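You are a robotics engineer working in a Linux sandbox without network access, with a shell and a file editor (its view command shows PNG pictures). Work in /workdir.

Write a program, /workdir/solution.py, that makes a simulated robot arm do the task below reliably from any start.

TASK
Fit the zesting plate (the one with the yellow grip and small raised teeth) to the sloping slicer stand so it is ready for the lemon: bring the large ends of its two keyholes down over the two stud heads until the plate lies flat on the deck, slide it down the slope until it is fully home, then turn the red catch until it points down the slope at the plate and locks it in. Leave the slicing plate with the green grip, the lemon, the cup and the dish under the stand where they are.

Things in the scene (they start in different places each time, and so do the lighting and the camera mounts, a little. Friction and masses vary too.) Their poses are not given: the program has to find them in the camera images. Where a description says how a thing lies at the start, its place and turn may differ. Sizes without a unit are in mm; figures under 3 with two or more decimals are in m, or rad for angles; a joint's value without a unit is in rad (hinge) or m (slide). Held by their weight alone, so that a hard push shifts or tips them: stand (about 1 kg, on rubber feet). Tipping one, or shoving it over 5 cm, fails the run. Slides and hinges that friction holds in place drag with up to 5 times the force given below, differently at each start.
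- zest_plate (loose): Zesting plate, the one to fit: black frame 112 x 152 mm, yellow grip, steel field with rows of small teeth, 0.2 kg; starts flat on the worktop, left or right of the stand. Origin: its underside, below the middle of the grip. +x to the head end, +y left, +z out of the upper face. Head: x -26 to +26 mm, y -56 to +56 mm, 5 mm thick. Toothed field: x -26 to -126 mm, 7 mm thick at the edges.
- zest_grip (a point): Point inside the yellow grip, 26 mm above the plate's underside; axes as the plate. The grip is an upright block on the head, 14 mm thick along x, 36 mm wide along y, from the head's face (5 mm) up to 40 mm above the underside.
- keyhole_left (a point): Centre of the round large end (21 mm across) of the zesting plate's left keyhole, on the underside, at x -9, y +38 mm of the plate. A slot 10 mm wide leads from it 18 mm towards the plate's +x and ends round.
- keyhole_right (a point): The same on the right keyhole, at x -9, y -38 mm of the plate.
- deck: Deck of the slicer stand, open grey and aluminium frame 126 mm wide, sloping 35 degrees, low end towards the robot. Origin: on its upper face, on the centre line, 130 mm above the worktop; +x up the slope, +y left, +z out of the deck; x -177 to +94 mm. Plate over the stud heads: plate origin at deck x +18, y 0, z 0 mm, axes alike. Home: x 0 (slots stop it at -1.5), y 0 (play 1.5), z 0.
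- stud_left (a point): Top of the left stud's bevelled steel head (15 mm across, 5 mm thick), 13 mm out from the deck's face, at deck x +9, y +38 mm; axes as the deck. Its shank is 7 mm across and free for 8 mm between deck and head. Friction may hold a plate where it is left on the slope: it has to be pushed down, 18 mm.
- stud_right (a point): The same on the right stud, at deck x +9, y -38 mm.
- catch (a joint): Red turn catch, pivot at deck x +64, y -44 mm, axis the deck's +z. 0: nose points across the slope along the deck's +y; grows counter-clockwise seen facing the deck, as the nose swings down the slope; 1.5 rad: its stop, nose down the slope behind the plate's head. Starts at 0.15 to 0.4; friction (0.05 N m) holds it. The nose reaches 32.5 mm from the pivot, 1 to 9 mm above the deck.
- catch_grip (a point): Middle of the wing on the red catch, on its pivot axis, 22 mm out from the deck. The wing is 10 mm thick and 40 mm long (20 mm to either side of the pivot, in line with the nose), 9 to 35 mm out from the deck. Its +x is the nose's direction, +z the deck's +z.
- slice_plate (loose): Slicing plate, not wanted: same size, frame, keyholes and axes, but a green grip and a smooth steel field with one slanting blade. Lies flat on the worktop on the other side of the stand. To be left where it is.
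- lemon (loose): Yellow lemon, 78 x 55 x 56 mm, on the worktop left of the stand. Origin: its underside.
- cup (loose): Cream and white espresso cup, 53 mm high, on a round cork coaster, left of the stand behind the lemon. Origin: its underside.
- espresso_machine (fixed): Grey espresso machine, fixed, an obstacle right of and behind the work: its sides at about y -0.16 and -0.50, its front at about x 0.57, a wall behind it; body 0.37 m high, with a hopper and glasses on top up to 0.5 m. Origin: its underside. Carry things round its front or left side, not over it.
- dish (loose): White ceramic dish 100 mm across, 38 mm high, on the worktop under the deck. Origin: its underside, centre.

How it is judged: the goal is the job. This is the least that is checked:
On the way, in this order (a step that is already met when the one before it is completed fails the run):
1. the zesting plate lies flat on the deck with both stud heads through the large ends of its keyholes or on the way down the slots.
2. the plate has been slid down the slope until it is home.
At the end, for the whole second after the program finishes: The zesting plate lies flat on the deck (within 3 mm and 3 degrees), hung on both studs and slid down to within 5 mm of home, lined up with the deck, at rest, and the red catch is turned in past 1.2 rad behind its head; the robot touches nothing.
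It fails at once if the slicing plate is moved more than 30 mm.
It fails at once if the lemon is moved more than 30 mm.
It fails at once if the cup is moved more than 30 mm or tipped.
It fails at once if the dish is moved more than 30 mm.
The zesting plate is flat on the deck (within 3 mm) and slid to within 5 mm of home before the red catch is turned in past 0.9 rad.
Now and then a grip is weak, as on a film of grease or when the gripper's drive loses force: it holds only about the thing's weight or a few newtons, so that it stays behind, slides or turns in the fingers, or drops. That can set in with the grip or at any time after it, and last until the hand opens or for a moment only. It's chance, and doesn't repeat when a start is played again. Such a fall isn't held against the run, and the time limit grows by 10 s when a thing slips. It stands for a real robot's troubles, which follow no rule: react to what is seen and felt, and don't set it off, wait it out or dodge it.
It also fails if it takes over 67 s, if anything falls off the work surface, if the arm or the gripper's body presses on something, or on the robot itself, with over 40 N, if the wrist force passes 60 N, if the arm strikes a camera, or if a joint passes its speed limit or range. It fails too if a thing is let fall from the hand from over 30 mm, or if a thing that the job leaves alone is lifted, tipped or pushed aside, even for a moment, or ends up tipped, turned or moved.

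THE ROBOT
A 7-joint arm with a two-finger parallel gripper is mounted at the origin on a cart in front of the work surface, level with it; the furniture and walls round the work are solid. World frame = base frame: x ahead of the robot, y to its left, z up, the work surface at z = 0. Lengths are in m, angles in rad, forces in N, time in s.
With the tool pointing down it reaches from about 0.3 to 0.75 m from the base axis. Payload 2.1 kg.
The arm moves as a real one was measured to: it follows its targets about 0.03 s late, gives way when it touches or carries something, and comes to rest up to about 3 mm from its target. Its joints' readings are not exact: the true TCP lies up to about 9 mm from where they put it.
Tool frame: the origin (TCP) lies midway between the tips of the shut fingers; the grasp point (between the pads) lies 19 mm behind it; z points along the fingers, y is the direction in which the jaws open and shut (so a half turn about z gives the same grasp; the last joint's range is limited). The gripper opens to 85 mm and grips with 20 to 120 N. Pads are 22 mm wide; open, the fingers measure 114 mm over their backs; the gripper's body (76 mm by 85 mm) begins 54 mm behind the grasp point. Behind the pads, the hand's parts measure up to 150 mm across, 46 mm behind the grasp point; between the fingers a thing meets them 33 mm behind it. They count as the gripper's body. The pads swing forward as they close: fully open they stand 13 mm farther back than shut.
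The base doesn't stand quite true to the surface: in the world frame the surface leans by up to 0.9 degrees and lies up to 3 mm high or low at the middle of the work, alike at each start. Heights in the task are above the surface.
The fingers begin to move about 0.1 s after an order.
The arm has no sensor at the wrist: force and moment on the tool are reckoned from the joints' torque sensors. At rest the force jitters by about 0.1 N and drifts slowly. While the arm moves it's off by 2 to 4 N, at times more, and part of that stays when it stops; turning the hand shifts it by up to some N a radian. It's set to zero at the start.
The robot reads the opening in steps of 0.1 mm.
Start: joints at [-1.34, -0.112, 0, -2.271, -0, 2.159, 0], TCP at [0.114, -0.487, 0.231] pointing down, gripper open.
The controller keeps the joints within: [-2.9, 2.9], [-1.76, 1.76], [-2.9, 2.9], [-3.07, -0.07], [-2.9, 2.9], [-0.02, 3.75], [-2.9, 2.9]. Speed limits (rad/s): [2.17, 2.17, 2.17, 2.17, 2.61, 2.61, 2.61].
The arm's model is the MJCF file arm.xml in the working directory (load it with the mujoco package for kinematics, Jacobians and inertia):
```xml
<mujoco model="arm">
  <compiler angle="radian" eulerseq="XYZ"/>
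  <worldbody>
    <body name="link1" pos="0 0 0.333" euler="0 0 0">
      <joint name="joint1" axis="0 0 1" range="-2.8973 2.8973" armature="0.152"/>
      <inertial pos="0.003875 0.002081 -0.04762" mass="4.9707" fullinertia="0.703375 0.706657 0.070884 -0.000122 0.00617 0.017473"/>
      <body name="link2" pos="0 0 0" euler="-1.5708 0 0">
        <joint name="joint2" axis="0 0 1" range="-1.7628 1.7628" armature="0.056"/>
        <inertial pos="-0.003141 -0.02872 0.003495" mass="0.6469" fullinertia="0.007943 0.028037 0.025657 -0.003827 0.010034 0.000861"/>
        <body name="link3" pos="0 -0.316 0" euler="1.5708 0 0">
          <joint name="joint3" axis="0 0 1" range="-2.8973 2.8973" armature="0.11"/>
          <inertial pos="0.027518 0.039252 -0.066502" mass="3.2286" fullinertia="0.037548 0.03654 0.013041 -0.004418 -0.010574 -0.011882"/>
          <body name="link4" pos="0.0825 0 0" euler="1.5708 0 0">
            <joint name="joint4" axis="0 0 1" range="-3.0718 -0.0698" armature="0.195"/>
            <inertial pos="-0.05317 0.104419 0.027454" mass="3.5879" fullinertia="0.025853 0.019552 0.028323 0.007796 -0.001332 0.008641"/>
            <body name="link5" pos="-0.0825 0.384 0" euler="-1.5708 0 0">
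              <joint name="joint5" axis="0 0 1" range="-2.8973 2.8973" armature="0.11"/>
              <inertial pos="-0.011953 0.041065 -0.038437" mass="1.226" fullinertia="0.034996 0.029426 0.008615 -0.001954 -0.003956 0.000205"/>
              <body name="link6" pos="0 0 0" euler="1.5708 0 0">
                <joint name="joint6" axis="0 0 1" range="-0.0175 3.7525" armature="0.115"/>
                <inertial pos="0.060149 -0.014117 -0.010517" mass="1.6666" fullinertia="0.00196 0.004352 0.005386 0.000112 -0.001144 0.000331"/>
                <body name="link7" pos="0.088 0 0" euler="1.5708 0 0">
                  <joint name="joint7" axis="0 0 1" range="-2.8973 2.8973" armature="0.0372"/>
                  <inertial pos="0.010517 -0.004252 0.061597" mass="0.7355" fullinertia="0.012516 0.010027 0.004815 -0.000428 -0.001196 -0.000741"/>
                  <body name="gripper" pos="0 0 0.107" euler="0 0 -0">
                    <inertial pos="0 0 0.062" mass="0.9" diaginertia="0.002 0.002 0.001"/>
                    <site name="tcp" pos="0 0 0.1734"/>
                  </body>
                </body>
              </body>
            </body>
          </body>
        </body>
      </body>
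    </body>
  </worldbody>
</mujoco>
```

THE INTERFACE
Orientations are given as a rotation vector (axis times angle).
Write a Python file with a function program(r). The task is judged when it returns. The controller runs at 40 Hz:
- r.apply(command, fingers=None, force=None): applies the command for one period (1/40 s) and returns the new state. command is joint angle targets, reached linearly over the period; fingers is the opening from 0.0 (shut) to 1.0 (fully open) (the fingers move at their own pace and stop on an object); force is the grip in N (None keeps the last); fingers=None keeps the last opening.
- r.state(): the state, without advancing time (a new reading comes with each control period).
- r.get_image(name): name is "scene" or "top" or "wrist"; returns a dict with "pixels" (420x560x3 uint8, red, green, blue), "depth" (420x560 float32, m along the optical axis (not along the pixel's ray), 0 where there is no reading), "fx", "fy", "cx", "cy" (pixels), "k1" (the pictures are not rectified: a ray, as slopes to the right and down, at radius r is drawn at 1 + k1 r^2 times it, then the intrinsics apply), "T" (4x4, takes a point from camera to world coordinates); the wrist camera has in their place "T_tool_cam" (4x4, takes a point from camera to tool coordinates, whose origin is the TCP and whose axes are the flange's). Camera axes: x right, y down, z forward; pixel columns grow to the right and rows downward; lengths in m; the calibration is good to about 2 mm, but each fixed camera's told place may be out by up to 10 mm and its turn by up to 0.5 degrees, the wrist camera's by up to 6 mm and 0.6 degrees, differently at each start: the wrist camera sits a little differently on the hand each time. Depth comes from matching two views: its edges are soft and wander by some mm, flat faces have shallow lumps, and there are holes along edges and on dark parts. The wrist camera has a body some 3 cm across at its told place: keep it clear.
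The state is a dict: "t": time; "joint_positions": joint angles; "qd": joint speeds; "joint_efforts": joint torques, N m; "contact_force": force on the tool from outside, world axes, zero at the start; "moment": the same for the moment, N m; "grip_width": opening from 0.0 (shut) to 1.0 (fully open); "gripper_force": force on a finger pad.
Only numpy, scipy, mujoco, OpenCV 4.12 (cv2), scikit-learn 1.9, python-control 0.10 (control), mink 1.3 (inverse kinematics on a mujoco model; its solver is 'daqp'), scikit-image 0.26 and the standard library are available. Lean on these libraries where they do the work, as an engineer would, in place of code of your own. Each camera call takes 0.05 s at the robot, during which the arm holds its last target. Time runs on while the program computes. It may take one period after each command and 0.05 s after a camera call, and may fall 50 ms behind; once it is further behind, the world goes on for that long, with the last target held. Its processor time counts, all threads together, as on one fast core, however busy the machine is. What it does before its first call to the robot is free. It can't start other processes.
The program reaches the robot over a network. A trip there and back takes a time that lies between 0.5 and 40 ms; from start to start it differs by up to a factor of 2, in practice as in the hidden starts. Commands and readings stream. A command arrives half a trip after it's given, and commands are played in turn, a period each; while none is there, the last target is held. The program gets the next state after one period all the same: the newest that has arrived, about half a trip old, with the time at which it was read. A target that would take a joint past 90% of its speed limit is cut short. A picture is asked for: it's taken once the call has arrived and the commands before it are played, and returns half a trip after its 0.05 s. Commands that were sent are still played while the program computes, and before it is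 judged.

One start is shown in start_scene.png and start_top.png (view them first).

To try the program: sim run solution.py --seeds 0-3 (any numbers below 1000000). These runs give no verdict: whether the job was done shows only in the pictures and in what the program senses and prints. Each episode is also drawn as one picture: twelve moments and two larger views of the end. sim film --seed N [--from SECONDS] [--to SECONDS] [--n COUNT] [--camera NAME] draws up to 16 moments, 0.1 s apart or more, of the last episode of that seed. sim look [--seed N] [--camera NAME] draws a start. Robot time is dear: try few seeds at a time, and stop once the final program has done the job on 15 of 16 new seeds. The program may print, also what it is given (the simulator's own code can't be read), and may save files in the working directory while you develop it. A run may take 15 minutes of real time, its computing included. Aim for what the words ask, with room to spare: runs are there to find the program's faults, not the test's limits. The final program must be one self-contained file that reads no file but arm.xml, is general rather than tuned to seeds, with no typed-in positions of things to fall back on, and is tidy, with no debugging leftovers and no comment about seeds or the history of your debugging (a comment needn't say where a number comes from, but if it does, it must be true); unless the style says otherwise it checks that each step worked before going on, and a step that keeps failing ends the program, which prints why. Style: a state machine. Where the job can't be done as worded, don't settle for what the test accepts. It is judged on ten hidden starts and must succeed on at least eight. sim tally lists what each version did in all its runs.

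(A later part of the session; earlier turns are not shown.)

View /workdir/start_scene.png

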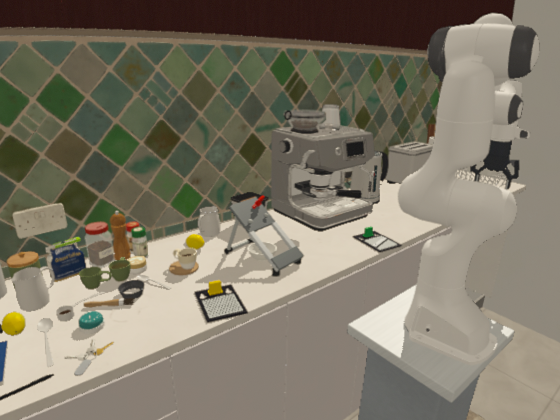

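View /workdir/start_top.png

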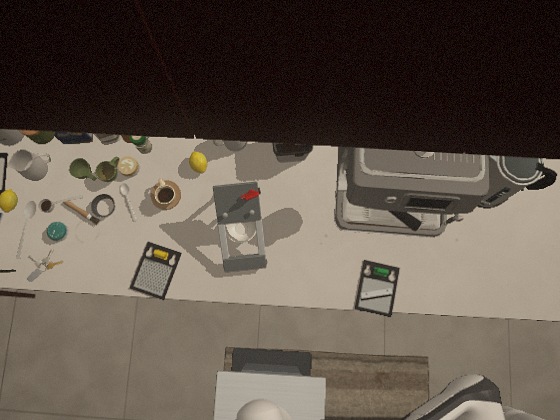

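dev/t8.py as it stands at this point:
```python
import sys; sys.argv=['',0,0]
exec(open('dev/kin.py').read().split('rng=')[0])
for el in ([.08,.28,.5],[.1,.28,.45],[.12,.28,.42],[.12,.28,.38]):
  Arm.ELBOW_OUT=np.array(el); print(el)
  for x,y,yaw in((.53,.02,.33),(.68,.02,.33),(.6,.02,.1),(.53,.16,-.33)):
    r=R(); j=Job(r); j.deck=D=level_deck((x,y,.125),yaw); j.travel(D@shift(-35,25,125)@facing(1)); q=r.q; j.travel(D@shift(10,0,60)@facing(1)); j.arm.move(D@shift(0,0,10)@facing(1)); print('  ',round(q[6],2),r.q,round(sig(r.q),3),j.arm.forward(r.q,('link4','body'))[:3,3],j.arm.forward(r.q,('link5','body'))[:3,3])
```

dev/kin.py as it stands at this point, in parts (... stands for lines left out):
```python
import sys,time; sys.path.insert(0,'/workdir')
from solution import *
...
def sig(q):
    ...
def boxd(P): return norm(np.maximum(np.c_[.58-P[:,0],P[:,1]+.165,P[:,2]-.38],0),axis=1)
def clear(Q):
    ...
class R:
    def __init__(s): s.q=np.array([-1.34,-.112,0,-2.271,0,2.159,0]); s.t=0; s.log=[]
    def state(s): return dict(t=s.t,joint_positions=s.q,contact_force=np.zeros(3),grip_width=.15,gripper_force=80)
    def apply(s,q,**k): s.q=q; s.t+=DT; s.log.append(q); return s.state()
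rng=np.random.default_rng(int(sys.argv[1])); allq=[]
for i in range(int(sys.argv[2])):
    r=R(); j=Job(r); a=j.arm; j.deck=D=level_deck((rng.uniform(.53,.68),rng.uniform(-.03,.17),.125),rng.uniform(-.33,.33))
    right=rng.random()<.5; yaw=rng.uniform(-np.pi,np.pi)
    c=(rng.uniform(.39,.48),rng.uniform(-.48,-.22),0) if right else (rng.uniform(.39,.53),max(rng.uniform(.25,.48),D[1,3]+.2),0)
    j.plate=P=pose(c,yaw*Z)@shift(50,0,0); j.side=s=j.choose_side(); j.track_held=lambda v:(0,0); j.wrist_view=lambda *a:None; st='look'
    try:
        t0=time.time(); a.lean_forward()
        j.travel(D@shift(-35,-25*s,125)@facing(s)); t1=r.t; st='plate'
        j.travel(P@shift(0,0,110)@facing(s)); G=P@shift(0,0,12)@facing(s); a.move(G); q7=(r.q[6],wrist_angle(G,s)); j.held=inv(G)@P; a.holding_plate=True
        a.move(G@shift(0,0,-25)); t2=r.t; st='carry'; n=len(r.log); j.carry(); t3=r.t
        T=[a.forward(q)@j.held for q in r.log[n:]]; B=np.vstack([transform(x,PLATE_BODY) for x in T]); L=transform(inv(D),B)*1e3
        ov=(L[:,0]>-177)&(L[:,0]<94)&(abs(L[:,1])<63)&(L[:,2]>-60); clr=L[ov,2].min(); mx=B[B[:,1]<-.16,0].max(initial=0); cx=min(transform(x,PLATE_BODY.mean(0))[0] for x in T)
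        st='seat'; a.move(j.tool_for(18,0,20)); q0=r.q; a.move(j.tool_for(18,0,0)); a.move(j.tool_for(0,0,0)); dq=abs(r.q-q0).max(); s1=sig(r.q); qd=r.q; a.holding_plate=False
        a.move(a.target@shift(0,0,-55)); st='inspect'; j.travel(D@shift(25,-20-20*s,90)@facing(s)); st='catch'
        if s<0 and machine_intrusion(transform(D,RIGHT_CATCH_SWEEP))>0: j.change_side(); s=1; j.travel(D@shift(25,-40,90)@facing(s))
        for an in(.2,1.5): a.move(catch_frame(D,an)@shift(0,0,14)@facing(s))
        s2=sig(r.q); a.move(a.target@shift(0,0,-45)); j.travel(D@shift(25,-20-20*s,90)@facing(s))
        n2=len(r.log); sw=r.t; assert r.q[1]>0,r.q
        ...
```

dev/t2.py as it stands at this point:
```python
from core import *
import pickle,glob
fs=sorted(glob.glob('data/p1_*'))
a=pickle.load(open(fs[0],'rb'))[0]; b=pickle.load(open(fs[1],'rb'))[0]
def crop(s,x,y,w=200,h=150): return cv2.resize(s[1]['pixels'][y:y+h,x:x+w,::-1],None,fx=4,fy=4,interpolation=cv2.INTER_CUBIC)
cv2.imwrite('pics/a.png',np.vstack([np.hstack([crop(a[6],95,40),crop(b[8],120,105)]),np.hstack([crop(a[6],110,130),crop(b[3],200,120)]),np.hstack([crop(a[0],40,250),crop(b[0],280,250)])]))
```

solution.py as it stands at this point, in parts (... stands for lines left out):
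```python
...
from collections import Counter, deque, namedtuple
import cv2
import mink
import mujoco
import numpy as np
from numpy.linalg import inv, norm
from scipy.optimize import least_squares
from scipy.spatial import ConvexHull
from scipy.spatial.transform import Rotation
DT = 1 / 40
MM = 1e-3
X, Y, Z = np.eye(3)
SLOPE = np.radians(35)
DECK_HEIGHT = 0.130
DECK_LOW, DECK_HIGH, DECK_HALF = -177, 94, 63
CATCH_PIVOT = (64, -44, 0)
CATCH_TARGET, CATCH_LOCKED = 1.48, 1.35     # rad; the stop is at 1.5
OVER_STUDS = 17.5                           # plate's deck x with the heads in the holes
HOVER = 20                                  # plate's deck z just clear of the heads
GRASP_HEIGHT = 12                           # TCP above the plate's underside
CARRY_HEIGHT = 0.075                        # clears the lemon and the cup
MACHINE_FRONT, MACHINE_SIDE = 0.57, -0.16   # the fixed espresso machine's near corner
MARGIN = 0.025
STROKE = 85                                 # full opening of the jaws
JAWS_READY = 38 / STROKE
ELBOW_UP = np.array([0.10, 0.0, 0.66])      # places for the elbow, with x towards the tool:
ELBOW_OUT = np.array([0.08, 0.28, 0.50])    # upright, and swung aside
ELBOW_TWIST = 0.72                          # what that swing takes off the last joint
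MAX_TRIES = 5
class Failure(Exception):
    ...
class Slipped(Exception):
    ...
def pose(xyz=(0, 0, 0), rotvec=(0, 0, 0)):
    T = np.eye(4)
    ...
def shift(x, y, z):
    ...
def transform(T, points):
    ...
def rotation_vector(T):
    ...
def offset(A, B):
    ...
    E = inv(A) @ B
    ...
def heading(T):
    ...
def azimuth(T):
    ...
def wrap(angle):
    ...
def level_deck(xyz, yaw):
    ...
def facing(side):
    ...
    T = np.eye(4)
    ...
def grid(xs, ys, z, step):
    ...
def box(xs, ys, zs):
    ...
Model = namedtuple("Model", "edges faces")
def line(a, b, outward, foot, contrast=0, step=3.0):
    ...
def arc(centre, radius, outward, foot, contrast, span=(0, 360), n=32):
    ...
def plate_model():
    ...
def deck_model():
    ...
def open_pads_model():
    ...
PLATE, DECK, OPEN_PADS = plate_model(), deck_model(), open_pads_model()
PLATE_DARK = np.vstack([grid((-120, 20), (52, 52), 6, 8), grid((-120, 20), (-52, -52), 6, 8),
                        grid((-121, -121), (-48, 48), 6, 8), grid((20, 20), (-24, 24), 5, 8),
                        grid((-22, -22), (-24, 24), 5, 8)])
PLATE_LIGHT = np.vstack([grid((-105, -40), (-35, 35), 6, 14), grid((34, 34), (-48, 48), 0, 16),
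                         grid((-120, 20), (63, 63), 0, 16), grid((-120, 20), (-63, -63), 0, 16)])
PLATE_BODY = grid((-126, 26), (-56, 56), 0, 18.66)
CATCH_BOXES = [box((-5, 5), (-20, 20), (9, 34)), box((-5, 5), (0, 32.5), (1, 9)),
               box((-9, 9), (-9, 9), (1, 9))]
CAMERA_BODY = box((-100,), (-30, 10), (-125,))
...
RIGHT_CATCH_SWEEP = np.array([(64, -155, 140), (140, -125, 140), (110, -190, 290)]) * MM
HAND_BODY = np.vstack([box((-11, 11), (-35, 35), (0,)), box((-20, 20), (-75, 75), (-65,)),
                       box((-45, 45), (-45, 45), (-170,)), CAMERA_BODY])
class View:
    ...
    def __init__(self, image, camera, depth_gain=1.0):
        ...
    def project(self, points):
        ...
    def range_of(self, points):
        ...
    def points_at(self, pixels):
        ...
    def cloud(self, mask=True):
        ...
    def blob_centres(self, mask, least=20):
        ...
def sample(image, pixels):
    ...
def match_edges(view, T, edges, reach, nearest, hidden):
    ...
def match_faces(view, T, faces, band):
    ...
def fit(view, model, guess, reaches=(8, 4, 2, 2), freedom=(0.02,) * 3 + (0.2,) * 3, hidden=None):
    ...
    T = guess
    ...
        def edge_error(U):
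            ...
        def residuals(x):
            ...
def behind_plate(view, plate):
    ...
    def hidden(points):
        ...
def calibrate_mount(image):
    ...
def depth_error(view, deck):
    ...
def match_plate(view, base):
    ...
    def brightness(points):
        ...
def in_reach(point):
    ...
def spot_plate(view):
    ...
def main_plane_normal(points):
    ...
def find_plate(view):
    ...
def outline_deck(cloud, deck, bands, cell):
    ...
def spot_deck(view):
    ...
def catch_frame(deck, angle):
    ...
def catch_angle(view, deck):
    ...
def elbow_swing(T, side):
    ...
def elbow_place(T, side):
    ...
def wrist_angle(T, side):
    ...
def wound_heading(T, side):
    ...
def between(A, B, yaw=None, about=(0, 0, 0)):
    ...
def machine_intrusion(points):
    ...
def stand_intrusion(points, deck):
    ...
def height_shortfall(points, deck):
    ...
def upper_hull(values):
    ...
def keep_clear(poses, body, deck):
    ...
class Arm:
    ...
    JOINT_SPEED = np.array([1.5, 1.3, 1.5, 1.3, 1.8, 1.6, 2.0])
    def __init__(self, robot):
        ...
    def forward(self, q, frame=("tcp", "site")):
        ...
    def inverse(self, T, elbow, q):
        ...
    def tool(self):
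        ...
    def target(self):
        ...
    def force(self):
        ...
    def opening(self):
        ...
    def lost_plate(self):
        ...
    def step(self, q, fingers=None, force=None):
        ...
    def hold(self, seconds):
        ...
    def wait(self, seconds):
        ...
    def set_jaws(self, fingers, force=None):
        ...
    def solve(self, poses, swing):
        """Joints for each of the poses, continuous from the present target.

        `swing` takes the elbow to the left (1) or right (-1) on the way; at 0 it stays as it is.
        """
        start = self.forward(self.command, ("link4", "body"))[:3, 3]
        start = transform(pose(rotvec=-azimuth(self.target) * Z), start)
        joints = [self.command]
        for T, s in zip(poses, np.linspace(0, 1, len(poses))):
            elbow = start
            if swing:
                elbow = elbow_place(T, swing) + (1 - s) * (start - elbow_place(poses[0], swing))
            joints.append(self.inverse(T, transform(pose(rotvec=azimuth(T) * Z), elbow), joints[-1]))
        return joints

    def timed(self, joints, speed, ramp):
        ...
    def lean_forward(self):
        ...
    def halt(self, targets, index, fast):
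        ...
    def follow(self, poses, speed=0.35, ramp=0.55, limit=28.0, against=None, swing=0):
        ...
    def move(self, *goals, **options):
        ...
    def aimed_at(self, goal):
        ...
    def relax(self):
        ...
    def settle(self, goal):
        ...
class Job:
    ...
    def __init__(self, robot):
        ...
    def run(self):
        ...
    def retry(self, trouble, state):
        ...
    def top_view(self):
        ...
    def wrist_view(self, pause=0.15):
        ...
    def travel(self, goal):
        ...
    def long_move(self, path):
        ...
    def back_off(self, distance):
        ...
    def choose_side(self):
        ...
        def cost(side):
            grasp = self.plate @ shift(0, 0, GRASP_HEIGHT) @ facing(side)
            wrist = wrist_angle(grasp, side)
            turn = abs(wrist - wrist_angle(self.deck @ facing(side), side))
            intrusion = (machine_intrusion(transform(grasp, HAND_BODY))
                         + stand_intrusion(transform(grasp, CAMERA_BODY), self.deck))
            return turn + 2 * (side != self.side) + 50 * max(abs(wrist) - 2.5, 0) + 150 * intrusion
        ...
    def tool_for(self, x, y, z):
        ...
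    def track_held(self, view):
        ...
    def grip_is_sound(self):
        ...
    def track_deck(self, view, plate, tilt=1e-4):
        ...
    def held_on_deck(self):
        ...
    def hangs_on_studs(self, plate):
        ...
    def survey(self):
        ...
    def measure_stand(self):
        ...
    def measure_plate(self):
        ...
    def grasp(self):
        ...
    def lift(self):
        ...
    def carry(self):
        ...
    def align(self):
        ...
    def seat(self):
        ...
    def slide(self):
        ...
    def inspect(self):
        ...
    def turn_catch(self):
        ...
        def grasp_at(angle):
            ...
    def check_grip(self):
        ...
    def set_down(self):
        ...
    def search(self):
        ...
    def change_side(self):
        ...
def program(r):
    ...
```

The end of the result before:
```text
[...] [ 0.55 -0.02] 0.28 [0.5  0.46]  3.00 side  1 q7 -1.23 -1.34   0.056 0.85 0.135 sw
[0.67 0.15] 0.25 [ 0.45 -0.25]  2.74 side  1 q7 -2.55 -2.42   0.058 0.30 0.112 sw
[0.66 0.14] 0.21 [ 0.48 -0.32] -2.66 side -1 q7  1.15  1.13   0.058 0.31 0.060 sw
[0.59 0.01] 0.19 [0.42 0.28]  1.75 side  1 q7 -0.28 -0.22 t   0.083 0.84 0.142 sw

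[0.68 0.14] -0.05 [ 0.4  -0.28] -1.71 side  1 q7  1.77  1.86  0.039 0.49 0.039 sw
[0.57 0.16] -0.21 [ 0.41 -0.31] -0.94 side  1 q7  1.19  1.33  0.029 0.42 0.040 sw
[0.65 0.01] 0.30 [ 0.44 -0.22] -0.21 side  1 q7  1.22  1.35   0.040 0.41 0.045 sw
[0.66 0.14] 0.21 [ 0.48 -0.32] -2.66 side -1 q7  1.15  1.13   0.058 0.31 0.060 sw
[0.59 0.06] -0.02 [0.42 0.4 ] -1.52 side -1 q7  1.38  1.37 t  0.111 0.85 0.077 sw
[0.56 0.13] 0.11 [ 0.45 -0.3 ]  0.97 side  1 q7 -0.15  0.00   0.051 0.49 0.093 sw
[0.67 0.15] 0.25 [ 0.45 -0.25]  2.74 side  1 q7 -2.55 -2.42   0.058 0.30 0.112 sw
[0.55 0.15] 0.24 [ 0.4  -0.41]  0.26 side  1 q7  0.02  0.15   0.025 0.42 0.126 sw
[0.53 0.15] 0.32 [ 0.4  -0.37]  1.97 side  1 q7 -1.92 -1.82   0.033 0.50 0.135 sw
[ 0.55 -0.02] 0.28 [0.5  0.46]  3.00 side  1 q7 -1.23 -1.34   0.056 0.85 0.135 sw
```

```bash
cd /workdir; python - <<'E'
s=open('solution.py').read()
def rep(a,b):
    global s
    assert a in s,a
    s=s.replace(a,b)
rep('''            elbow = start
            if swing:
                elbow = elbow_place(T, swing) + (1 - s) * (start - elbow_place(poses[0], swing))
            joints.append(self.inverse(T, transform(pose(rotvec=azimuth(T) * Z), elbow), joints[-1]))
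''','''            elbow = transform(pose(rotvec=azimuth(T) * Z), start + s * (end - start))
            joints.append(self.inverse(T, elbow, joints[-1]))
''')
rep('''        joints = [self.command]
''','''        end = elbow_place(poses[-1], swing) if swing else start
        joints = [self.command]
''')
open('solution.py','w').write(s)
s=open('dev/kin.py').read()
rep("assert r.q[1]>0,r.q","flip=min(q[1] for q in r.log[45:])")
rep("f'sw {sw}","f'flip {flip:.2f} sw {sw}")
open('dev/kin.py','w').write(s)
E
cat > dev/kall.sh <<'E'
for i in 1 2 3 4; do OMP_NUM_THREADS=1 python dev/kin.py $1$i 120 > /tmp/k$i.txt 2>&1 & done; wait; cat /tmp/k[1-4].txt > /tmp/k.txt; grep -v CLR /tmp/k.txt; python - <<'F'
L=[l for l in open('/tmp/k.txt') if 'CLR' in l]; print(len(L),max(float(l.split('sw')[1].split()[0]) for l in L), max(abs(float(l.split('q7')[1].split()[0])-float(l.split('q7')[1].split()[1])) for l in L))
for k in (0,2,4):
  L.sort(key=lambda l:float(l.split('CLR')[1].split()[k]))
  for l in L[:8]: print(l[:76],l.split('CLR')[1][:30])
  print()
F
E
sh dev/kall.sh 1
```

```text
[-2.82 -0.11 -2.14 -2.9  -1.93  1.53 -2.47] [ 2.52  1.24  2.09 -1.14  1.93  2.73  2.54]
[-2.82 -0.11 -2.14 -2.89 -1.91  1.52 -2.6 ] [ 2.51  1.26  2.07 -1.14  1.93  2.73  2.51]
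[-2.82 -0.11 -2.16 -2.91 -1.93  1.53 -2.43] [ 2.51  1.25  2.09 -1.39  1.92  2.73  2.62]
[-2.82 -0.11 -2.16 -2.9  -1.93  1.5  -2.5 ] [ 2.48  1.25  2.08 -1.21  1.93  2.71  2.64]
480 25.224999999999635 0.3500000000000001
[0.56 0.11] 0.06 [ 0.48 -0.43] -0.12 side  1 q7  0.83  1.00 t 4.5 4.1 2.6 si  -0.007 0.43 0.009 flip 0.13 s
[0.64 0.03] 0.15 [ 0.47 -0.45]  0.22 side  1 q7  0.48  0.65 t 4.2 3.8 2.5 si  0.002 0.42 0.053 flip 0.14 sw
[0.58 0.1 ] 0.17 [ 0.48 -0.23] -0.39 side  1 q7  1.38  1.52 t 4.4 3.8 2.4 si  0.005 0.41 0.000 flip 0.13 sw
[0.55 0.12] -0.20 [ 0.47 -0.47]  0.62 side  1 q7  0.07  0.24 t 4.6 4.2 3.6 s  0.007 0.42 0.063 flip 0.12 sw
[0.62 0.16] -0.27 [ 0.48 -0.3 ]  0.32 side  1 q7  0.60  0.75 t 4.8 4.1 2.6 s  0.008 0.42 0.059 flip 0.12 sw
[0.58 0.11] -0.22 [ 0.48 -0.45]  0.67 side  1 q7  0.05  0.22 t 4.6 4.1 3.6 s  0.008 0.41 0.062 flip 0.13 sw
[0.57 0.12] -0.31 [ 0.47 -0.22]  0.08 side  1 q7  0.96  1.10 t 4.7 4.0 2.4 s  0.008 0.42 0.061 flip 0.12 sw
[0.66 0.02] -0.22 [ 0.46 -0.42] -0.04 side  1 q7  0.75  0.92 t 4.3 3.9 2.5 s  0.008 0.42 0.031 flip 0.14 sw

[0.58 0.1 ] 0.17 [ 0.48 -0.23] -0.39 side  1 q7  1.38  1.52 t 4.4 3.8 2.4 si  0.005 0.41 0.000 flip 0.13 sw
[0.57 0.02] 0.32 [ 0.47 -0.29] -0.55 side  1 q7  1.42  1.57 t 4.0 3.6 2.9 si  0.014 0.37 0.000 flip 0.15 sw
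[0.56 0.11] 0.06 [ 0.48 -0.43] -0.12 side  1 q7  0.83  1.00 t 4.5 4.1 2.6 si  -0.007 0.43 0.009 flip 0.13 s
[0.58 0.15] 0.29 [ 0.44 -0.37] -0.53 side  1 q7  1.23  1.39 t 4.6 4.0 3.4 si  0.034 0.42 0.015 flip 0.13 sw
[ 0.59 -0.  ] -0.14 [ 0.44 -0.36]  3.06 side -1 q7  1.69  1.65 t 4.2 3.2 3.9  0.064 0.52 0.017 flip 0.17 sw
[ 0.58 -0.  ] -0.12 [ 0.4  -0.46]  2.59 side -1 q7  1.96  1.96 t 4.2 3.4 4.4  0.079 0.52 0.017 flip 0.17 sw
[0.57 0.13] -0.17 [ 0.43 -0.41] -0.69 side  1 q7  1.21  1.34 t 4.6 4.0 2.6 s  0.026 0.43 0.019 flip 0.12 sw
[0.57 0.09] 0.03 [ 0.46 -0.31] -0.22 side  1 q7  1.07  1.22 t 4.4 3.9 2.4 si  0.022 0.41 0.020 flip 0.13 sw

[ 0.66 -0.01] 0.29 [0.41 0.33] -1.34 side  1 q7  1.15  1.08 t 4.1 3.1 3.3 si  0.041 0.87 0.030 flip 0.05 sw
[ 0.64 -0.02] 0.08 [ 0.48 -0.41] -0.69 side  1 q7 -1.08 -0.87 t 4.1 3.4 2.9   0.015 0.27 0.040 flip 0.05 sw
[ 0.65 -0.03] -0.12 [0.47 0.33] -1.95 side  1 q7  1.71  1.67 t 4.1 3.0 3.3 s  0.051 0.87 0.043 flip 0.05 sw
[0.67 0.01] 0.10 [ 0.46 -0.43]  2.66 side  1 q7  1.98  2.00 t 4.2 3.4 4.5 si  0.044 0.21 0.047 flip 0.05 sw
[ 0.6  -0.03] 0.04 [ 0.41 -0.4 ] -2.68 side  1 q7  0.98  0.97 t 4.1 3.2 3.7   0.047 0.88 0.047 flip 0.05 sw
[ 0.65 -0.03] -0.17 [0.4  0.27] -2.14 side  1 q7  1.99  1.84 t 4.1 3.1 3.3 s  0.053 0.87 0.047 flip 0.05 sw
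[ 0.67 -0.  ] 0.01 [ 0.45 -0.25] -2.46 side  1 q7  1.10  1.01 t 4.2 3.0 3.4   0.062 0.38 0.049 flip 0.05 sw
[ 0.66 -0.  ] -0.02 [ 0.47 -0.37] -2.62 side  1 q7  1.00  1.02 t 4.2 3.3 3.8  0.062 0.21 0.056 flip 0.05 sw
```

```bash
cd /workdir; python - <<'E'
s=open('solution.py').read()
a='''            intrusion = (machine_intrusion(transform(grasp, HAND_BODY))
                         + stand_intrusion(transform(grasp, CAMERA_BODY), self.deck))
'''
assert a in s
s=s.replace(a,'''            camera = transform(grasp, CAMERA_BODY)
            intrusion = machine_intrusion(camera) + stand_intrusion(camera, self.deck)
''')
open('solution.py','w').write(s)
E
sh dev/kall.sh 2 | head -26 | cut -c1-120; sim run solution.py --seeds 100-107
```

```text
[-2.82 -0.11 -2.15 -2.9  -1.92  1.53 -2.61] [ 2.53  1.24  2.07 -1.27  1.93  2.74  2.6 ]
[-2.82 -0.11 -2.16 -2.89 -1.93  1.53 -2.56] [ 2.49  1.24  2.08 -1.32  1.93  2.72  2.63]
[-2.82 -0.11 -2.15 -2.9  -1.93  1.54 -2.37] [ 2.5   1.23  2.07 -1.33  1.93  2.72  2.53]
[-2.82 -0.11 -2.13 -2.91 -1.93  1.53 -2.55] [ 2.48  1.26  2.1  -1.18  1.92  2.72  2.6 ]
480 25.199999999999637 0.30999999999999994
[0.57 0.09] 0.00 [ 0.47 -0.3 ]  0.25 side  1 q7  0.67  0.81 t 4.4 3.9 2.4 si  0.008 0.41 0.052 flip 0.13 sw
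[0.67 0.15] -0.08 [ 0.47 -0.25]  0.19 side  1 q7  0.81  0.95 t 4.7 4.0 2.6 s  0.009 0.41 0.054 flip 0.12 sw
[0.59 0.13] 0.10 [ 0.47 -0.32] -0.32 side -1 q7 -1.20 -1.11 t 4.6 3.5 2.1 si  0.010 0.41 0.080 flip 0.16 sw
[0.62 0.04] -0.15 [ 0.47 -0.47] -0.46 side -1 q7 -1.45 -1.16 t 4.4 3.8 2.4 s  0.011 0.40 0.062 flip 0.17 sw
[ 0.61 -0.02] -0.01 [ 0.47 -0.33]  0.36 side  1 q7  0.53  0.68 t 4.0 3.5 2.2  0.011 0.38 0.066 flip 0.15 sw
[0.56 0.08] 0.08 [ 0.47 -0.37]  0.29 side  1 q7  0.52  0.67 t 4.3 3.9 2.4 si  0.011 0.40 0.059 flip 0.14 sw
[ 0.55 -0.01] 0.15 [ 0.47 -0.47]  0.69 side  1 q7 -0.00  0.17 t 4.0 3.6 2.2   0.014 0.41 0.114 flip 0.15 sw
[0.58 0.05] -0.07 [ 0.47 -0.41] -0.19 side -1 q7 -1.51 -1.34 t 4.4 3.6 2.1 s  0.014 0.40 0.064 flip 0.17 sw

[ 0.58 -0.  ] -0.11 [0.5  0.39] -2.20 side -1 q7  1.96  1.99 t 4.2 3.1 3.5 s  0.088 0.85 0.021 flip 0.17 sw
[0.63 0.06] -0.33 [ 0.46 -0.32] -0.17 side  1 q7  1.02  1.17 t 4.5 3.9 2.5 s  0.023 0.41 0.024 flip 0.13 sw
[ 0.54 -0.01] 0.00 [0.46 0.42] -1.07 side -1 q7  0.79  0.88 t 4.2 3.2 3.1 si  0.092 0.85 0.024 flip 0.18 sw
[0.53 0.16] -0.08 [ 0.45 -0.42] -0.17 side  1 q7  0.87  1.03 t 4.7 4.4 2.8 s  0.017 0.44 0.029 flip 0.12 sw
[0.66 0.02] 0.15 [ 0.46 -0.4 ] -0.15 side  1 q7  0.88  1.05 t 4.2 3.8 2.4 si  0.019 0.42 0.029 flip 0.15 sw
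[0.56 0.05] -0.18 [ 0.47 -0.47] -1.98 side  1 q7  2.27  2.32 t 4.3 3.8 3.8 s  0.020 0.40 0.031 flip 0.13 sw
[0.56 0.16] -0.20 [ 0.43 -0.37] -1.23 side  1 q7  1.47  1.57 t 4.8 3.7 3.5 s  0.024 0.41 0.031 flip 0.12 sw
[0.63 0.  ] -0.00 [ 0.46 -0.46] -2.26 side  1 q7  2.39  2.35 t 4.1 3.4 3.9 s  0.021 0.30 0.032 flip 0.15 sw

[ 0.66 -0.01] 0.18 [ 0.42 -0.41]  2.76 side  1 q7  1.90  1.87 t 4.1 3.4 4.4   0.047 0.88 0.033 flip 0.05 sw
[0.61 0.01] 0.32 [ 0.45 -0.43] -0.56 side  1 q7 -1.23 -1.04 t 4.1 3.4 2.9 si  0.037 0.27 0.046 flip 0.05 sw
[ 0.56 -0.03] 0.26 [ 0.43 -0.45] -0.89 side  1 q7 -0.98 -0.78 t 4.0 3.4 3.0   0.049 0.88 0.051 flip 0.05 sw
seed 100: ran (26.01 s, 0.28 s of it while the program computed)
  peaks (forces smoothed over 0.04 s; joint_speed as a share of its limit): {'wrist_N': 7.6, 'joint_speed': 0.79}
  printed:
    Done: plate -1.1 mm from home, catch at 1.47 rad.
seed 101: ran (25.97 s, 0.29 s of it while the program computed)
  peaks (forces smoothed over 0.04 s; joint_speed as a share of its limit): {'wrist_N': 10.44, 'joint_speed': 0.79}
  printed:
    Done: plate -1.1 mm from home, catch at 1.48 rad.
seed 102: ran (32.22 s, 0.53 s of it while the program computed)
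  peaks (forces smoothed over 0.04 s; joint_speed as a share of its limit): {'wrist_N': 7.14, 'joint_speed': 0.79}
  printed:
    11.4 s: the plate did not come up with the hand; going to measure_plate
    Done: plate -1.3 mm from home, catch at 1.48 rad.
seed 103: ran (25.94 s, 0.23 s of it while the program computed)
  peaks (forces smoothed over 0.04 s; joint_speed as a share of its limit): {'wrist_N': 6.18, 'joint_speed': 0.79}
  printed:
    Done: plate -0.9 mm from home, catch at 1.48 rad.
seed 104: ran (26.88 s, 0.36 s of it while the program computed)
  peaks (forces smoothed over 0.04 s; joint_speed as a share of its limit): {'wrist_N': 6.54, 'joint_speed': 0.77}
  printed:
    Done: plate -0.9 mm from home, catch at 1.47 rad.
seed 105: ran (27.34 s, 0.3 s of it while the program computed)
  peaks (forces smoothed over 0.04 s; joint_speed as a share of its limit): {'wrist_N': 6.86, 'joint_speed': 0.79}
  printed:
    Done: plate -0.9 mm from home, catch at 1.47 rad.
seed 106: ran (26.69 s, 0.32 s of it while the program computed)
  peaks (forces smoothed over 0.04 s; joint_speed as a share of its limit): {'wrist_N': 7.55, 'joint_speed': 0.79}
  printed:
    Done: plate -0.9 mm from home, catch at 1.47 rad.
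seed 107: ran (26.43 s, 0.28 s of it while the program computed)
  peaks (forces smoothed over 0.04 s; joint_speed as a share of its limit): {'wrist_N': 8.02, 'joint_speed': 0.79}
  printed:
    Done: plate -1.0 mm from home, catch at 1.46 rad.
seed 100 drawn, picture: /workdir/pics/film_43_100.png
seed 101 drawn, picture: /workdir/pics/film_43_101.png
seed 102 drawn, picture: /workdir/pics/film_43_102.png
seed 103 drawn, picture: /workdir/pics/film_43_103.png
seed 104 drawn, picture: /workdir/pics/film_43_104.png
seed 105 drawn, picture: /workdir/pics/film_43_105.png
seed 106 drawn, picture: /workdir/pics/film_43_106.png
seed 107 drawn, picture: /workdir/pics/film_43_107.png
8 run
```

```bash
cd /workdir; sim run solution.py --seeds 108-115; python - <<'E'
import cv2,glob,numpy as np
fs=sorted(glob.glob('pics/film_*_1[01][0-9].png'),key=lambda f:f[-7:]); print(fs)
W=[];T=[]
for f in fs:
    o=cv2.imread(f); w=o[675:1000,:600].copy(); cv2.putText(w,f[-7:-4],(5,40),0,.8,(255,0,0),2); W.append(cv2.resize(w,None,fx=.8,fy=.8))
cv2.imwrite('pics/a.png',np.vstack([np.hstack(W[i:i+4]) for i in range(0,16,4)]))
E
```

View /workdir/pics/a.png

```text
seed 108: ran (26.82 s, 0.3 s of it while the program computed)
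  peaks (forces smoothed over 0.04 s; joint_speed as a share of its limit): {'wrist_N': 8.58, 'joint_speed': 0.79}
  printed:
    Done: plate -0.9 mm from home, catch at 1.47 rad.
seed 109: ran (26.57 s, 0.21 s of it while the program computed)
  peaks (forces smoothed over 0.04 s; joint_speed as a share of its limit): {'wrist_N': 6.84, 'joint_speed': 0.79}
  printed:
    Done: plate -0.8 mm from home, catch at 1.46 rad.
seed 110: ran (25.56 s, 0.29 s of it while the program computed)
  peaks (forces smoothed over 0.04 s; joint_speed as a share of its limit): {'wrist_N': 8.79, 'joint_speed': 0.79}
  printed:
    Done: plate -1.0 mm from home, catch at 1.46 rad.
seed 111: ran (26.17 s, 0.33 s of it while the program computed)
  peaks (forces smoothed over 0.04 s; joint_speed as a share of its limit): {'wrist_N': 8.82, 'joint_speed': 0.79}
  printed:
    Done: plate -0.8 mm from home, catch at 1.50 rad.
seed 112: ran (29.5 s, 0.2 s of it while the program computed)
  peaks (forces smoothed over 0.04 s; joint_speed as a share of its limit): {'wrist_N': 6.76, 'joint_speed': 0.8}
  printed:
    Done: plate -0.9 mm from home, catch at 1.47 rad.
seed 113: ran (27.64 s, 0.33 s of it while the program computed)
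  peaks (forces smoothed over 0.04 s; joint_speed as a share of its limit): {'wrist_N': 6.55, 'joint_speed': 0.79}
  printed:
    Done: plate -0.9 mm from home, catch at 1.48 rad.
seed 114: ran (25.55 s, 0.24 s of it while the program computed)
  peaks (forces smoothed over 0.04 s; joint_speed as a share of its limit): {'wrist_N': 6.09, 'joint_speed': 0.8}
  printed:
    Done: plate -1.0 mm from home, catch at 1.48 rad.
seed 115: ran (25.5 s, 0.42 s of it while the program computed)
  peaks (forces smoothed over 0.04 s; joint_speed as a share of its limit): {'wrist_N': 11.36, 'joint_speed': 0.79}
  printed:
    Done: plate -0.9 mm from home, catch at 1.46 rad.
seed 108 drawn, picture: /workdir/pics/film_51_108.png
seed 109 drawn, picture: /workdir/pics/film_51_109.png
seed 110 drawn, picture: /workdir/pics/film_51_110.png
seed 111 drawn, picture: /workdir/pics/film_51_111.png
seed 112 drawn, picture: /workdir/pics/film_51_112.png
seed 113 drawn, picture: /workdir/pics/film_51_113.png
seed 114 drawn, picture: /workdir/pics/film_51_114.png
seed 115 drawn, picture: /workdir/pics/film_51_115.png
8 run
['pics/film_43_100.png', 'pics/film_43_101.png', 'pics/film_43_102.png', 'pics/film_43_103.png', 'pics/film_43_104.png', 'pics/film_43_105.png', 'pics/film_43_106.png', 'pics/film_43_107.png', 'pics/film_51_108.png', 'pics/film_51_109.png', 'pics/film_51_110.png', 'pics/film_51_111.png', 'pics/film_51_112.png', 'pics/film_51_113.png', 'pics/film_51_114.png', 'pics/film_51_115.png']
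```

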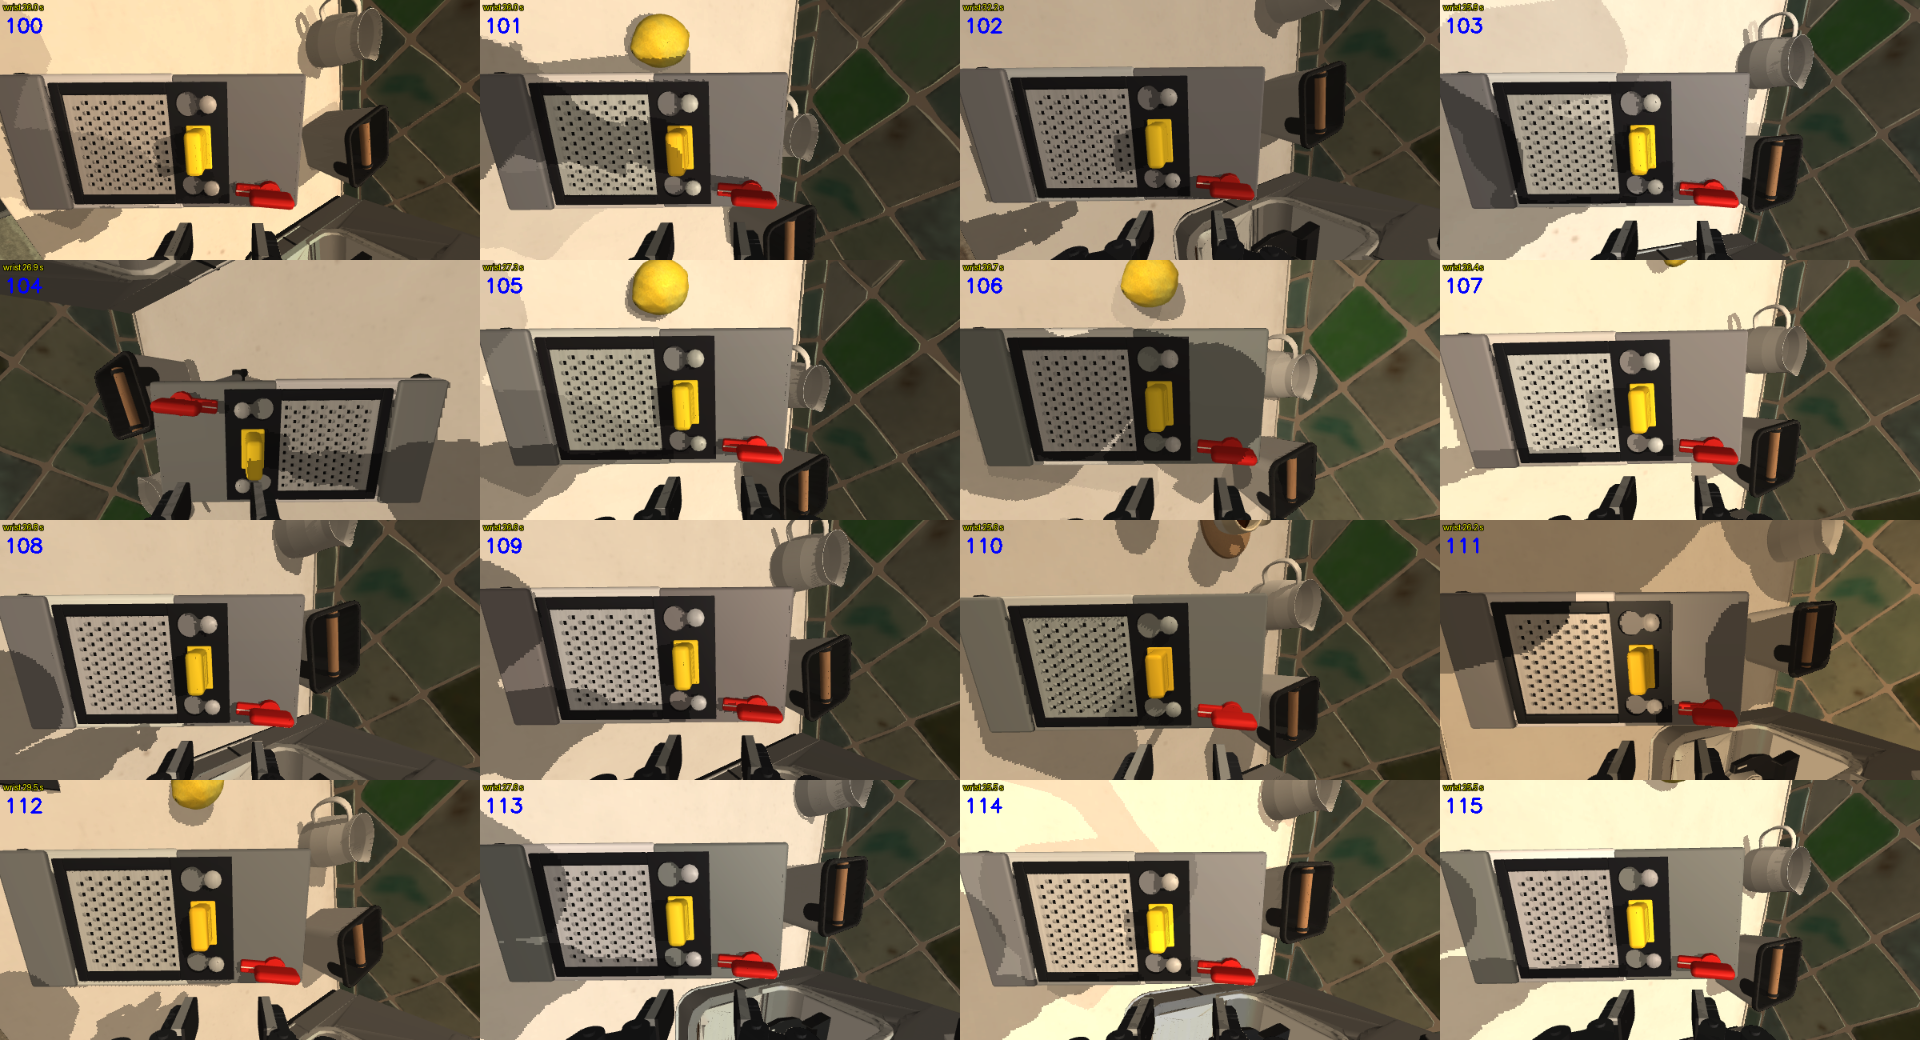

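```bash
cd /workdir; sim run solution.py --seeds 5; sim film --seed 102 --from 9.4 --to 11.6 --n 12 --camera wrist; python - <<'E'
import cv2,glob,numpy as np
fs=sorted(glob.glob('pics/film_*_1[01][0-9].png'),key=lambda f:f[-7:]); W=[]
for f in fs:
    o=cv2.imread(f); a=o[85:185,40:235]; b=o[535:635,940:1135]; W.append(cv2.resize(np.hstack([a,b]),None,fx=1.7,fy=1.7,interpolation=cv2.INTER_CUBIC))
W+=[W[0]*0]*2
cv2.imwrite('pics/a.png',np.vstack([np.hstack(W[i:i+3]) for i in range(0,18,3)]))
E
sim tally solution.py; ls pics | grep -E "part|_5.png"
```

View /workdir/pics/a.png

```text
seed 5: ran (26.91 s, 0.32 s of it while the program computed)
  peaks (forces smoothed over 0.04 s; joint_speed as a share of its limit): {'wrist_N': 6.08, 'joint_speed': 0.78}
  printed:
    Done: plate -0.9 mm from home, catch at 1.48 rad.
seed 5 drawn, picture: /workdir/pics/film_52_5.png
1 run
picture: /workdir/pics/part_1_102.png
versions 1-6: 24 runs
version 7, dev/injected_6.py: 1 runs, on seeds 6; peak wrist force 7 N, highest fall 12 mm, largest shift of a thing to be left alone 0 mm
version 8, dev/injected_7.py: 1 runs, on seeds 7; peak wrist force 12 N, highest fall 29 mm, largest shift of a thing to be left alone 0 mm
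version 9, dev/injected_12.py: 1 runs, on seeds 12; peak wrist force 8 N, highest fall 2 mm, largest shift of a thing to be left alone 0 mm
version 10, dev/injected_1.py: 1 runs, on seeds 1; peak wrist force 7 N, highest fall 8 mm, largest shift of a thing to be left alone 0 mm
version 11, dev/injected_4.py: 1 runs, on seeds 4; peak wrist force 7 N, highest fall 13 mm, largest shift of a thing to be left alone 0 mm
version 12, dev/injected_11.py: 1 runs, on seeds 11; peak wrist force 9 N, highest fall 0 mm, largest shift of a thing to be left alone 0 mm
version 13, dev/injected_13.py: 1 runs, on seeds 13; peak wrist force 4 N, highest fall 1 mm, largest shift of a thing to be left alone 0 mm
version 14, dev/injected_11.py: 1 runs, on seeds 11; peak wrist force 7 N, highest fall 1 mm, largest shift of a thing to be left alone 0 mm
version 15, dev/forced.py: 1 runs, on seeds 12; peak wrist force 8 N, highest fall 78 mm, largest shift of a thing to be left alone 0 mm
version 16, dev/injected_11.py: 1 runs, on seeds 11; peak wrist force 6 N, highest fall 0 mm, largest shift of a thing to be left alone 0 mm
version 17, dev/injected_14.py: 1 runs, on seeds 14; peak wrist force 12 N, highest fall 0 mm, largest shift of a thing to be left alone 0 mm
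version 18, solution.py as it stands: 17 runs, on seeds 5,100-115; peak wrist force 11 N, highest fall 0 mm, largest shift of a thing to be left alone 0 mm
film_23_5.png
film_52_5.png
part_0_7.png
part_1_102.png
```

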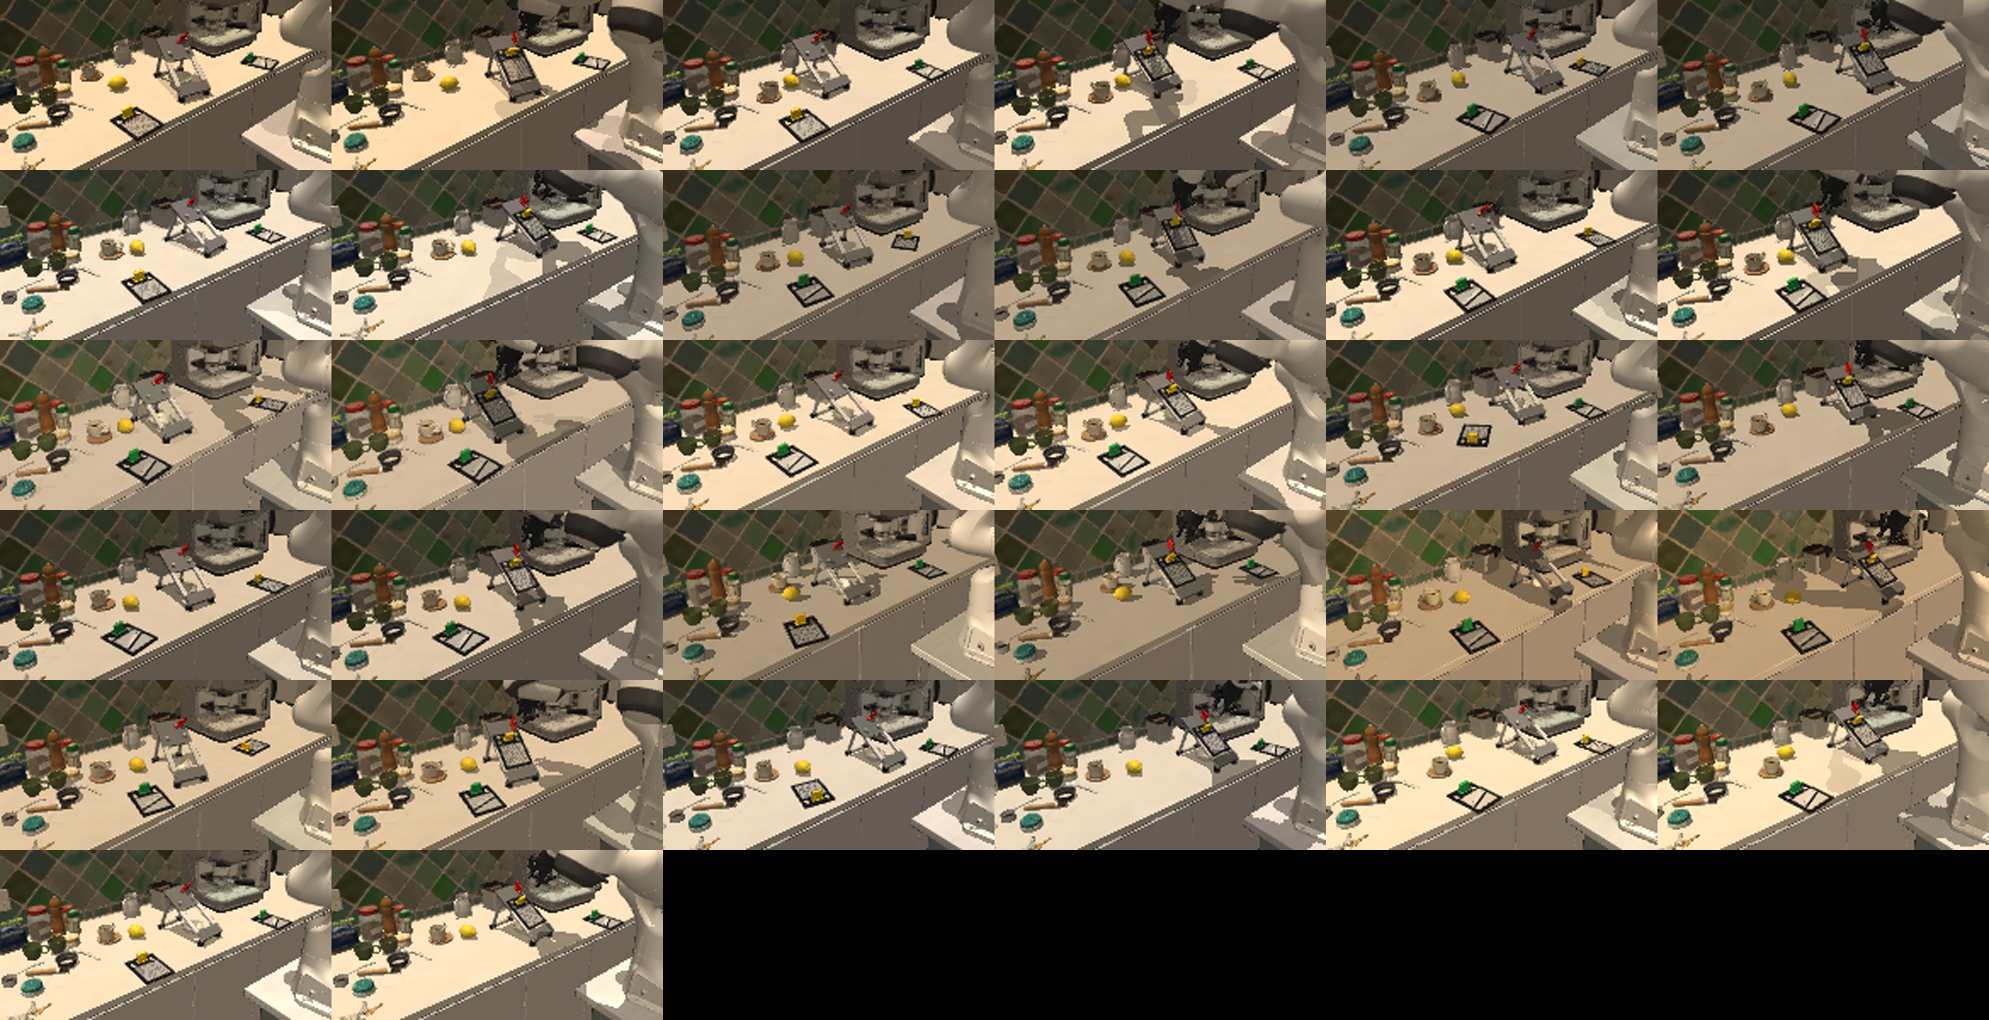

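```bash
cd /workdir; (cat solution.py dev/dbg.py; echo "RIGHT_CATCH_SWEEP = RIGHT_CATCH_SWEEP - 0.1*Y") > dev/swap.py; sim run dev/swap.py --seeds 5 | cut -c1-150; sed -n 1,50p solution.py; grep -nE "seed|debug|pickle|open\(" solution.py; awk 'length>110' solution.py
```

View /workdir/pics/part_1_102.png

```text
seed 5: ran (33.17 s, 0.41 s of it while the program computed)
  peaks (forces smoothed over 0.04 s; joint_speed as a share of its limit): {'wrist_N': 6.1, 'joint_speed': 0.79}
  printed:
    [0.0] survey
    [0.9] measure_stand side -1 plate [537. 250.   0. -76.   0.   0.] deck [642.3  49.1 130.   -5.6 -35.    0. ]
    [4.8] measure_plate
    [6.3] grasp side -1 plate [532.7 257.9  -0.3 -75.7   0.5   0.8] deck [638.6  53.8 130.3  -6.2 -35.5   0.6]
    [8.3] lift held [ 0.1 -0.  11.7  0.3  0.1 -0.1] w 12.6
    [9.1] carry held [ 0.1 -0.  11.7  0.3  0.1 -0.1] w 12.6
    [11.9] align held [ 0.3 -0.1 11.6  0.4  0.1 -0.2] w 12.6
        on deck (array([17.3, -2. , 19.9]), 0.15) deck moved [-0.2  1.   0.1 -0. ] shares [0.86, 0.83]
        on deck (array([17.3,  0.1, 20.2]), 0.13) deck moved [-0.1  0.2  0.   0. ] shares [0.86, 0.79]
    [13.6] seat
        on deck (array([18.2,  0.7,  0.3]), 0.46) deck moved [-0.3 -0.  -0.1 -0. ] shares [0.9, 0.64]
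    [14.9] slide
    [17.9] inspect
    [18.8] change_side
    [23.6] inspect
    [25.1] turn_catch catch 0.17 plate (array([-0.98,  0.28,  0.4 ]), np.float64(0.4169964282621705))
    [30.3] inspect
    Done: plate -1.0 mm from home, catch at 1.47 rad.
    shares [0.92, 0.74, 0.77, 0.78, 0.99, 0.88, 0.89, 0.84, 0.86, 0.83, 0.86, 0.79, 0.9, 0.64, 0.94, 0.86, 0.97, 0.9, 0.94, 0.97]
    /workdir/data/run_281486767208.pkl
seed 5 drawn, picture: /workdir/pics/film_53_5.png
1 run
"""Hang the zesting plate on the slicer stand, slide it home and lock the catch.

The top camera gives rough poses.  The wrist camera refines them by fitting edge
and face models, and measures the plate against the deck in one picture, so the
errors of the joints and of the camera mount cancel.  `Job` is the state machine.

Poses are 4x4 matrices in m.  Part dimensions are written in mm.
"""
from collections import Counter, deque, namedtuple

import cv2
import mink
import mujoco
import numpy as np
from numpy.linalg import inv, norm
from scipy.optimize import least_squares
from scipy.spatial import ConvexHull
from scipy.spatial.transform import Rotation

DT = 1 / 40
MM = 1e-3
X, Y, Z = np.eye(3)

SLOPE = np.radians(35)
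DECK_HEIGHT = 0.130
DECK_LOW, DECK_HIGH, DECK_HALF = -177, 94, 63
CATCH_PIVOT = (64, -44, 0)
CATCH_TARGET, CATCH_LOCKED = 1.48, 1.35     # rad; the stop is at 1.5
OVER_STUDS = 17.5                           # plate's deck x with the heads in the holes
HOVER = 20                                  # plate's deck z just clear of the heads
GRASP_HEIGHT = 12                           # TCP above the plate's underside
CARRY_HEIGHT = 0.075                        # clears the lemon and the cup
MACHINE_FRONT, MACHINE_SIDE = 0.57, -0.16   # the fixed espresso machine's near corner
MARGIN = 0.025
STROKE = 85                                 # full opening of the jaws
JAWS_READY = 38 / STROKE
ELBOW_UP = np.array([0.10, 0.0, 0.66])      # places for the elbow, with x towards the tool:
ELBOW_OUT = np.array([0.08, 0.28, 0.50])    # upright, and swung aside
ELBOW_TWIST = 0.72                          # what that swing takes off the last joint
MAX_TRIES = 5


class Failure(Exception):
    """The job cannot go on."""


class Slipped(Exception):
    """The fingers feel that their hold on the plate has given way."""
```

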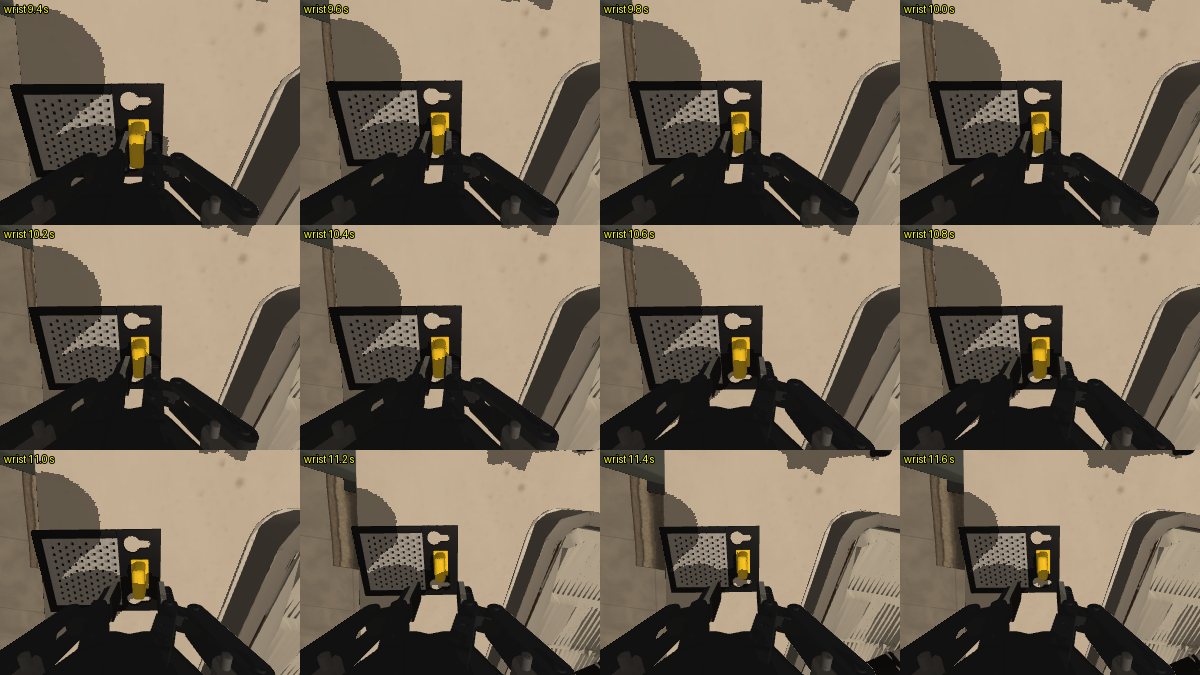

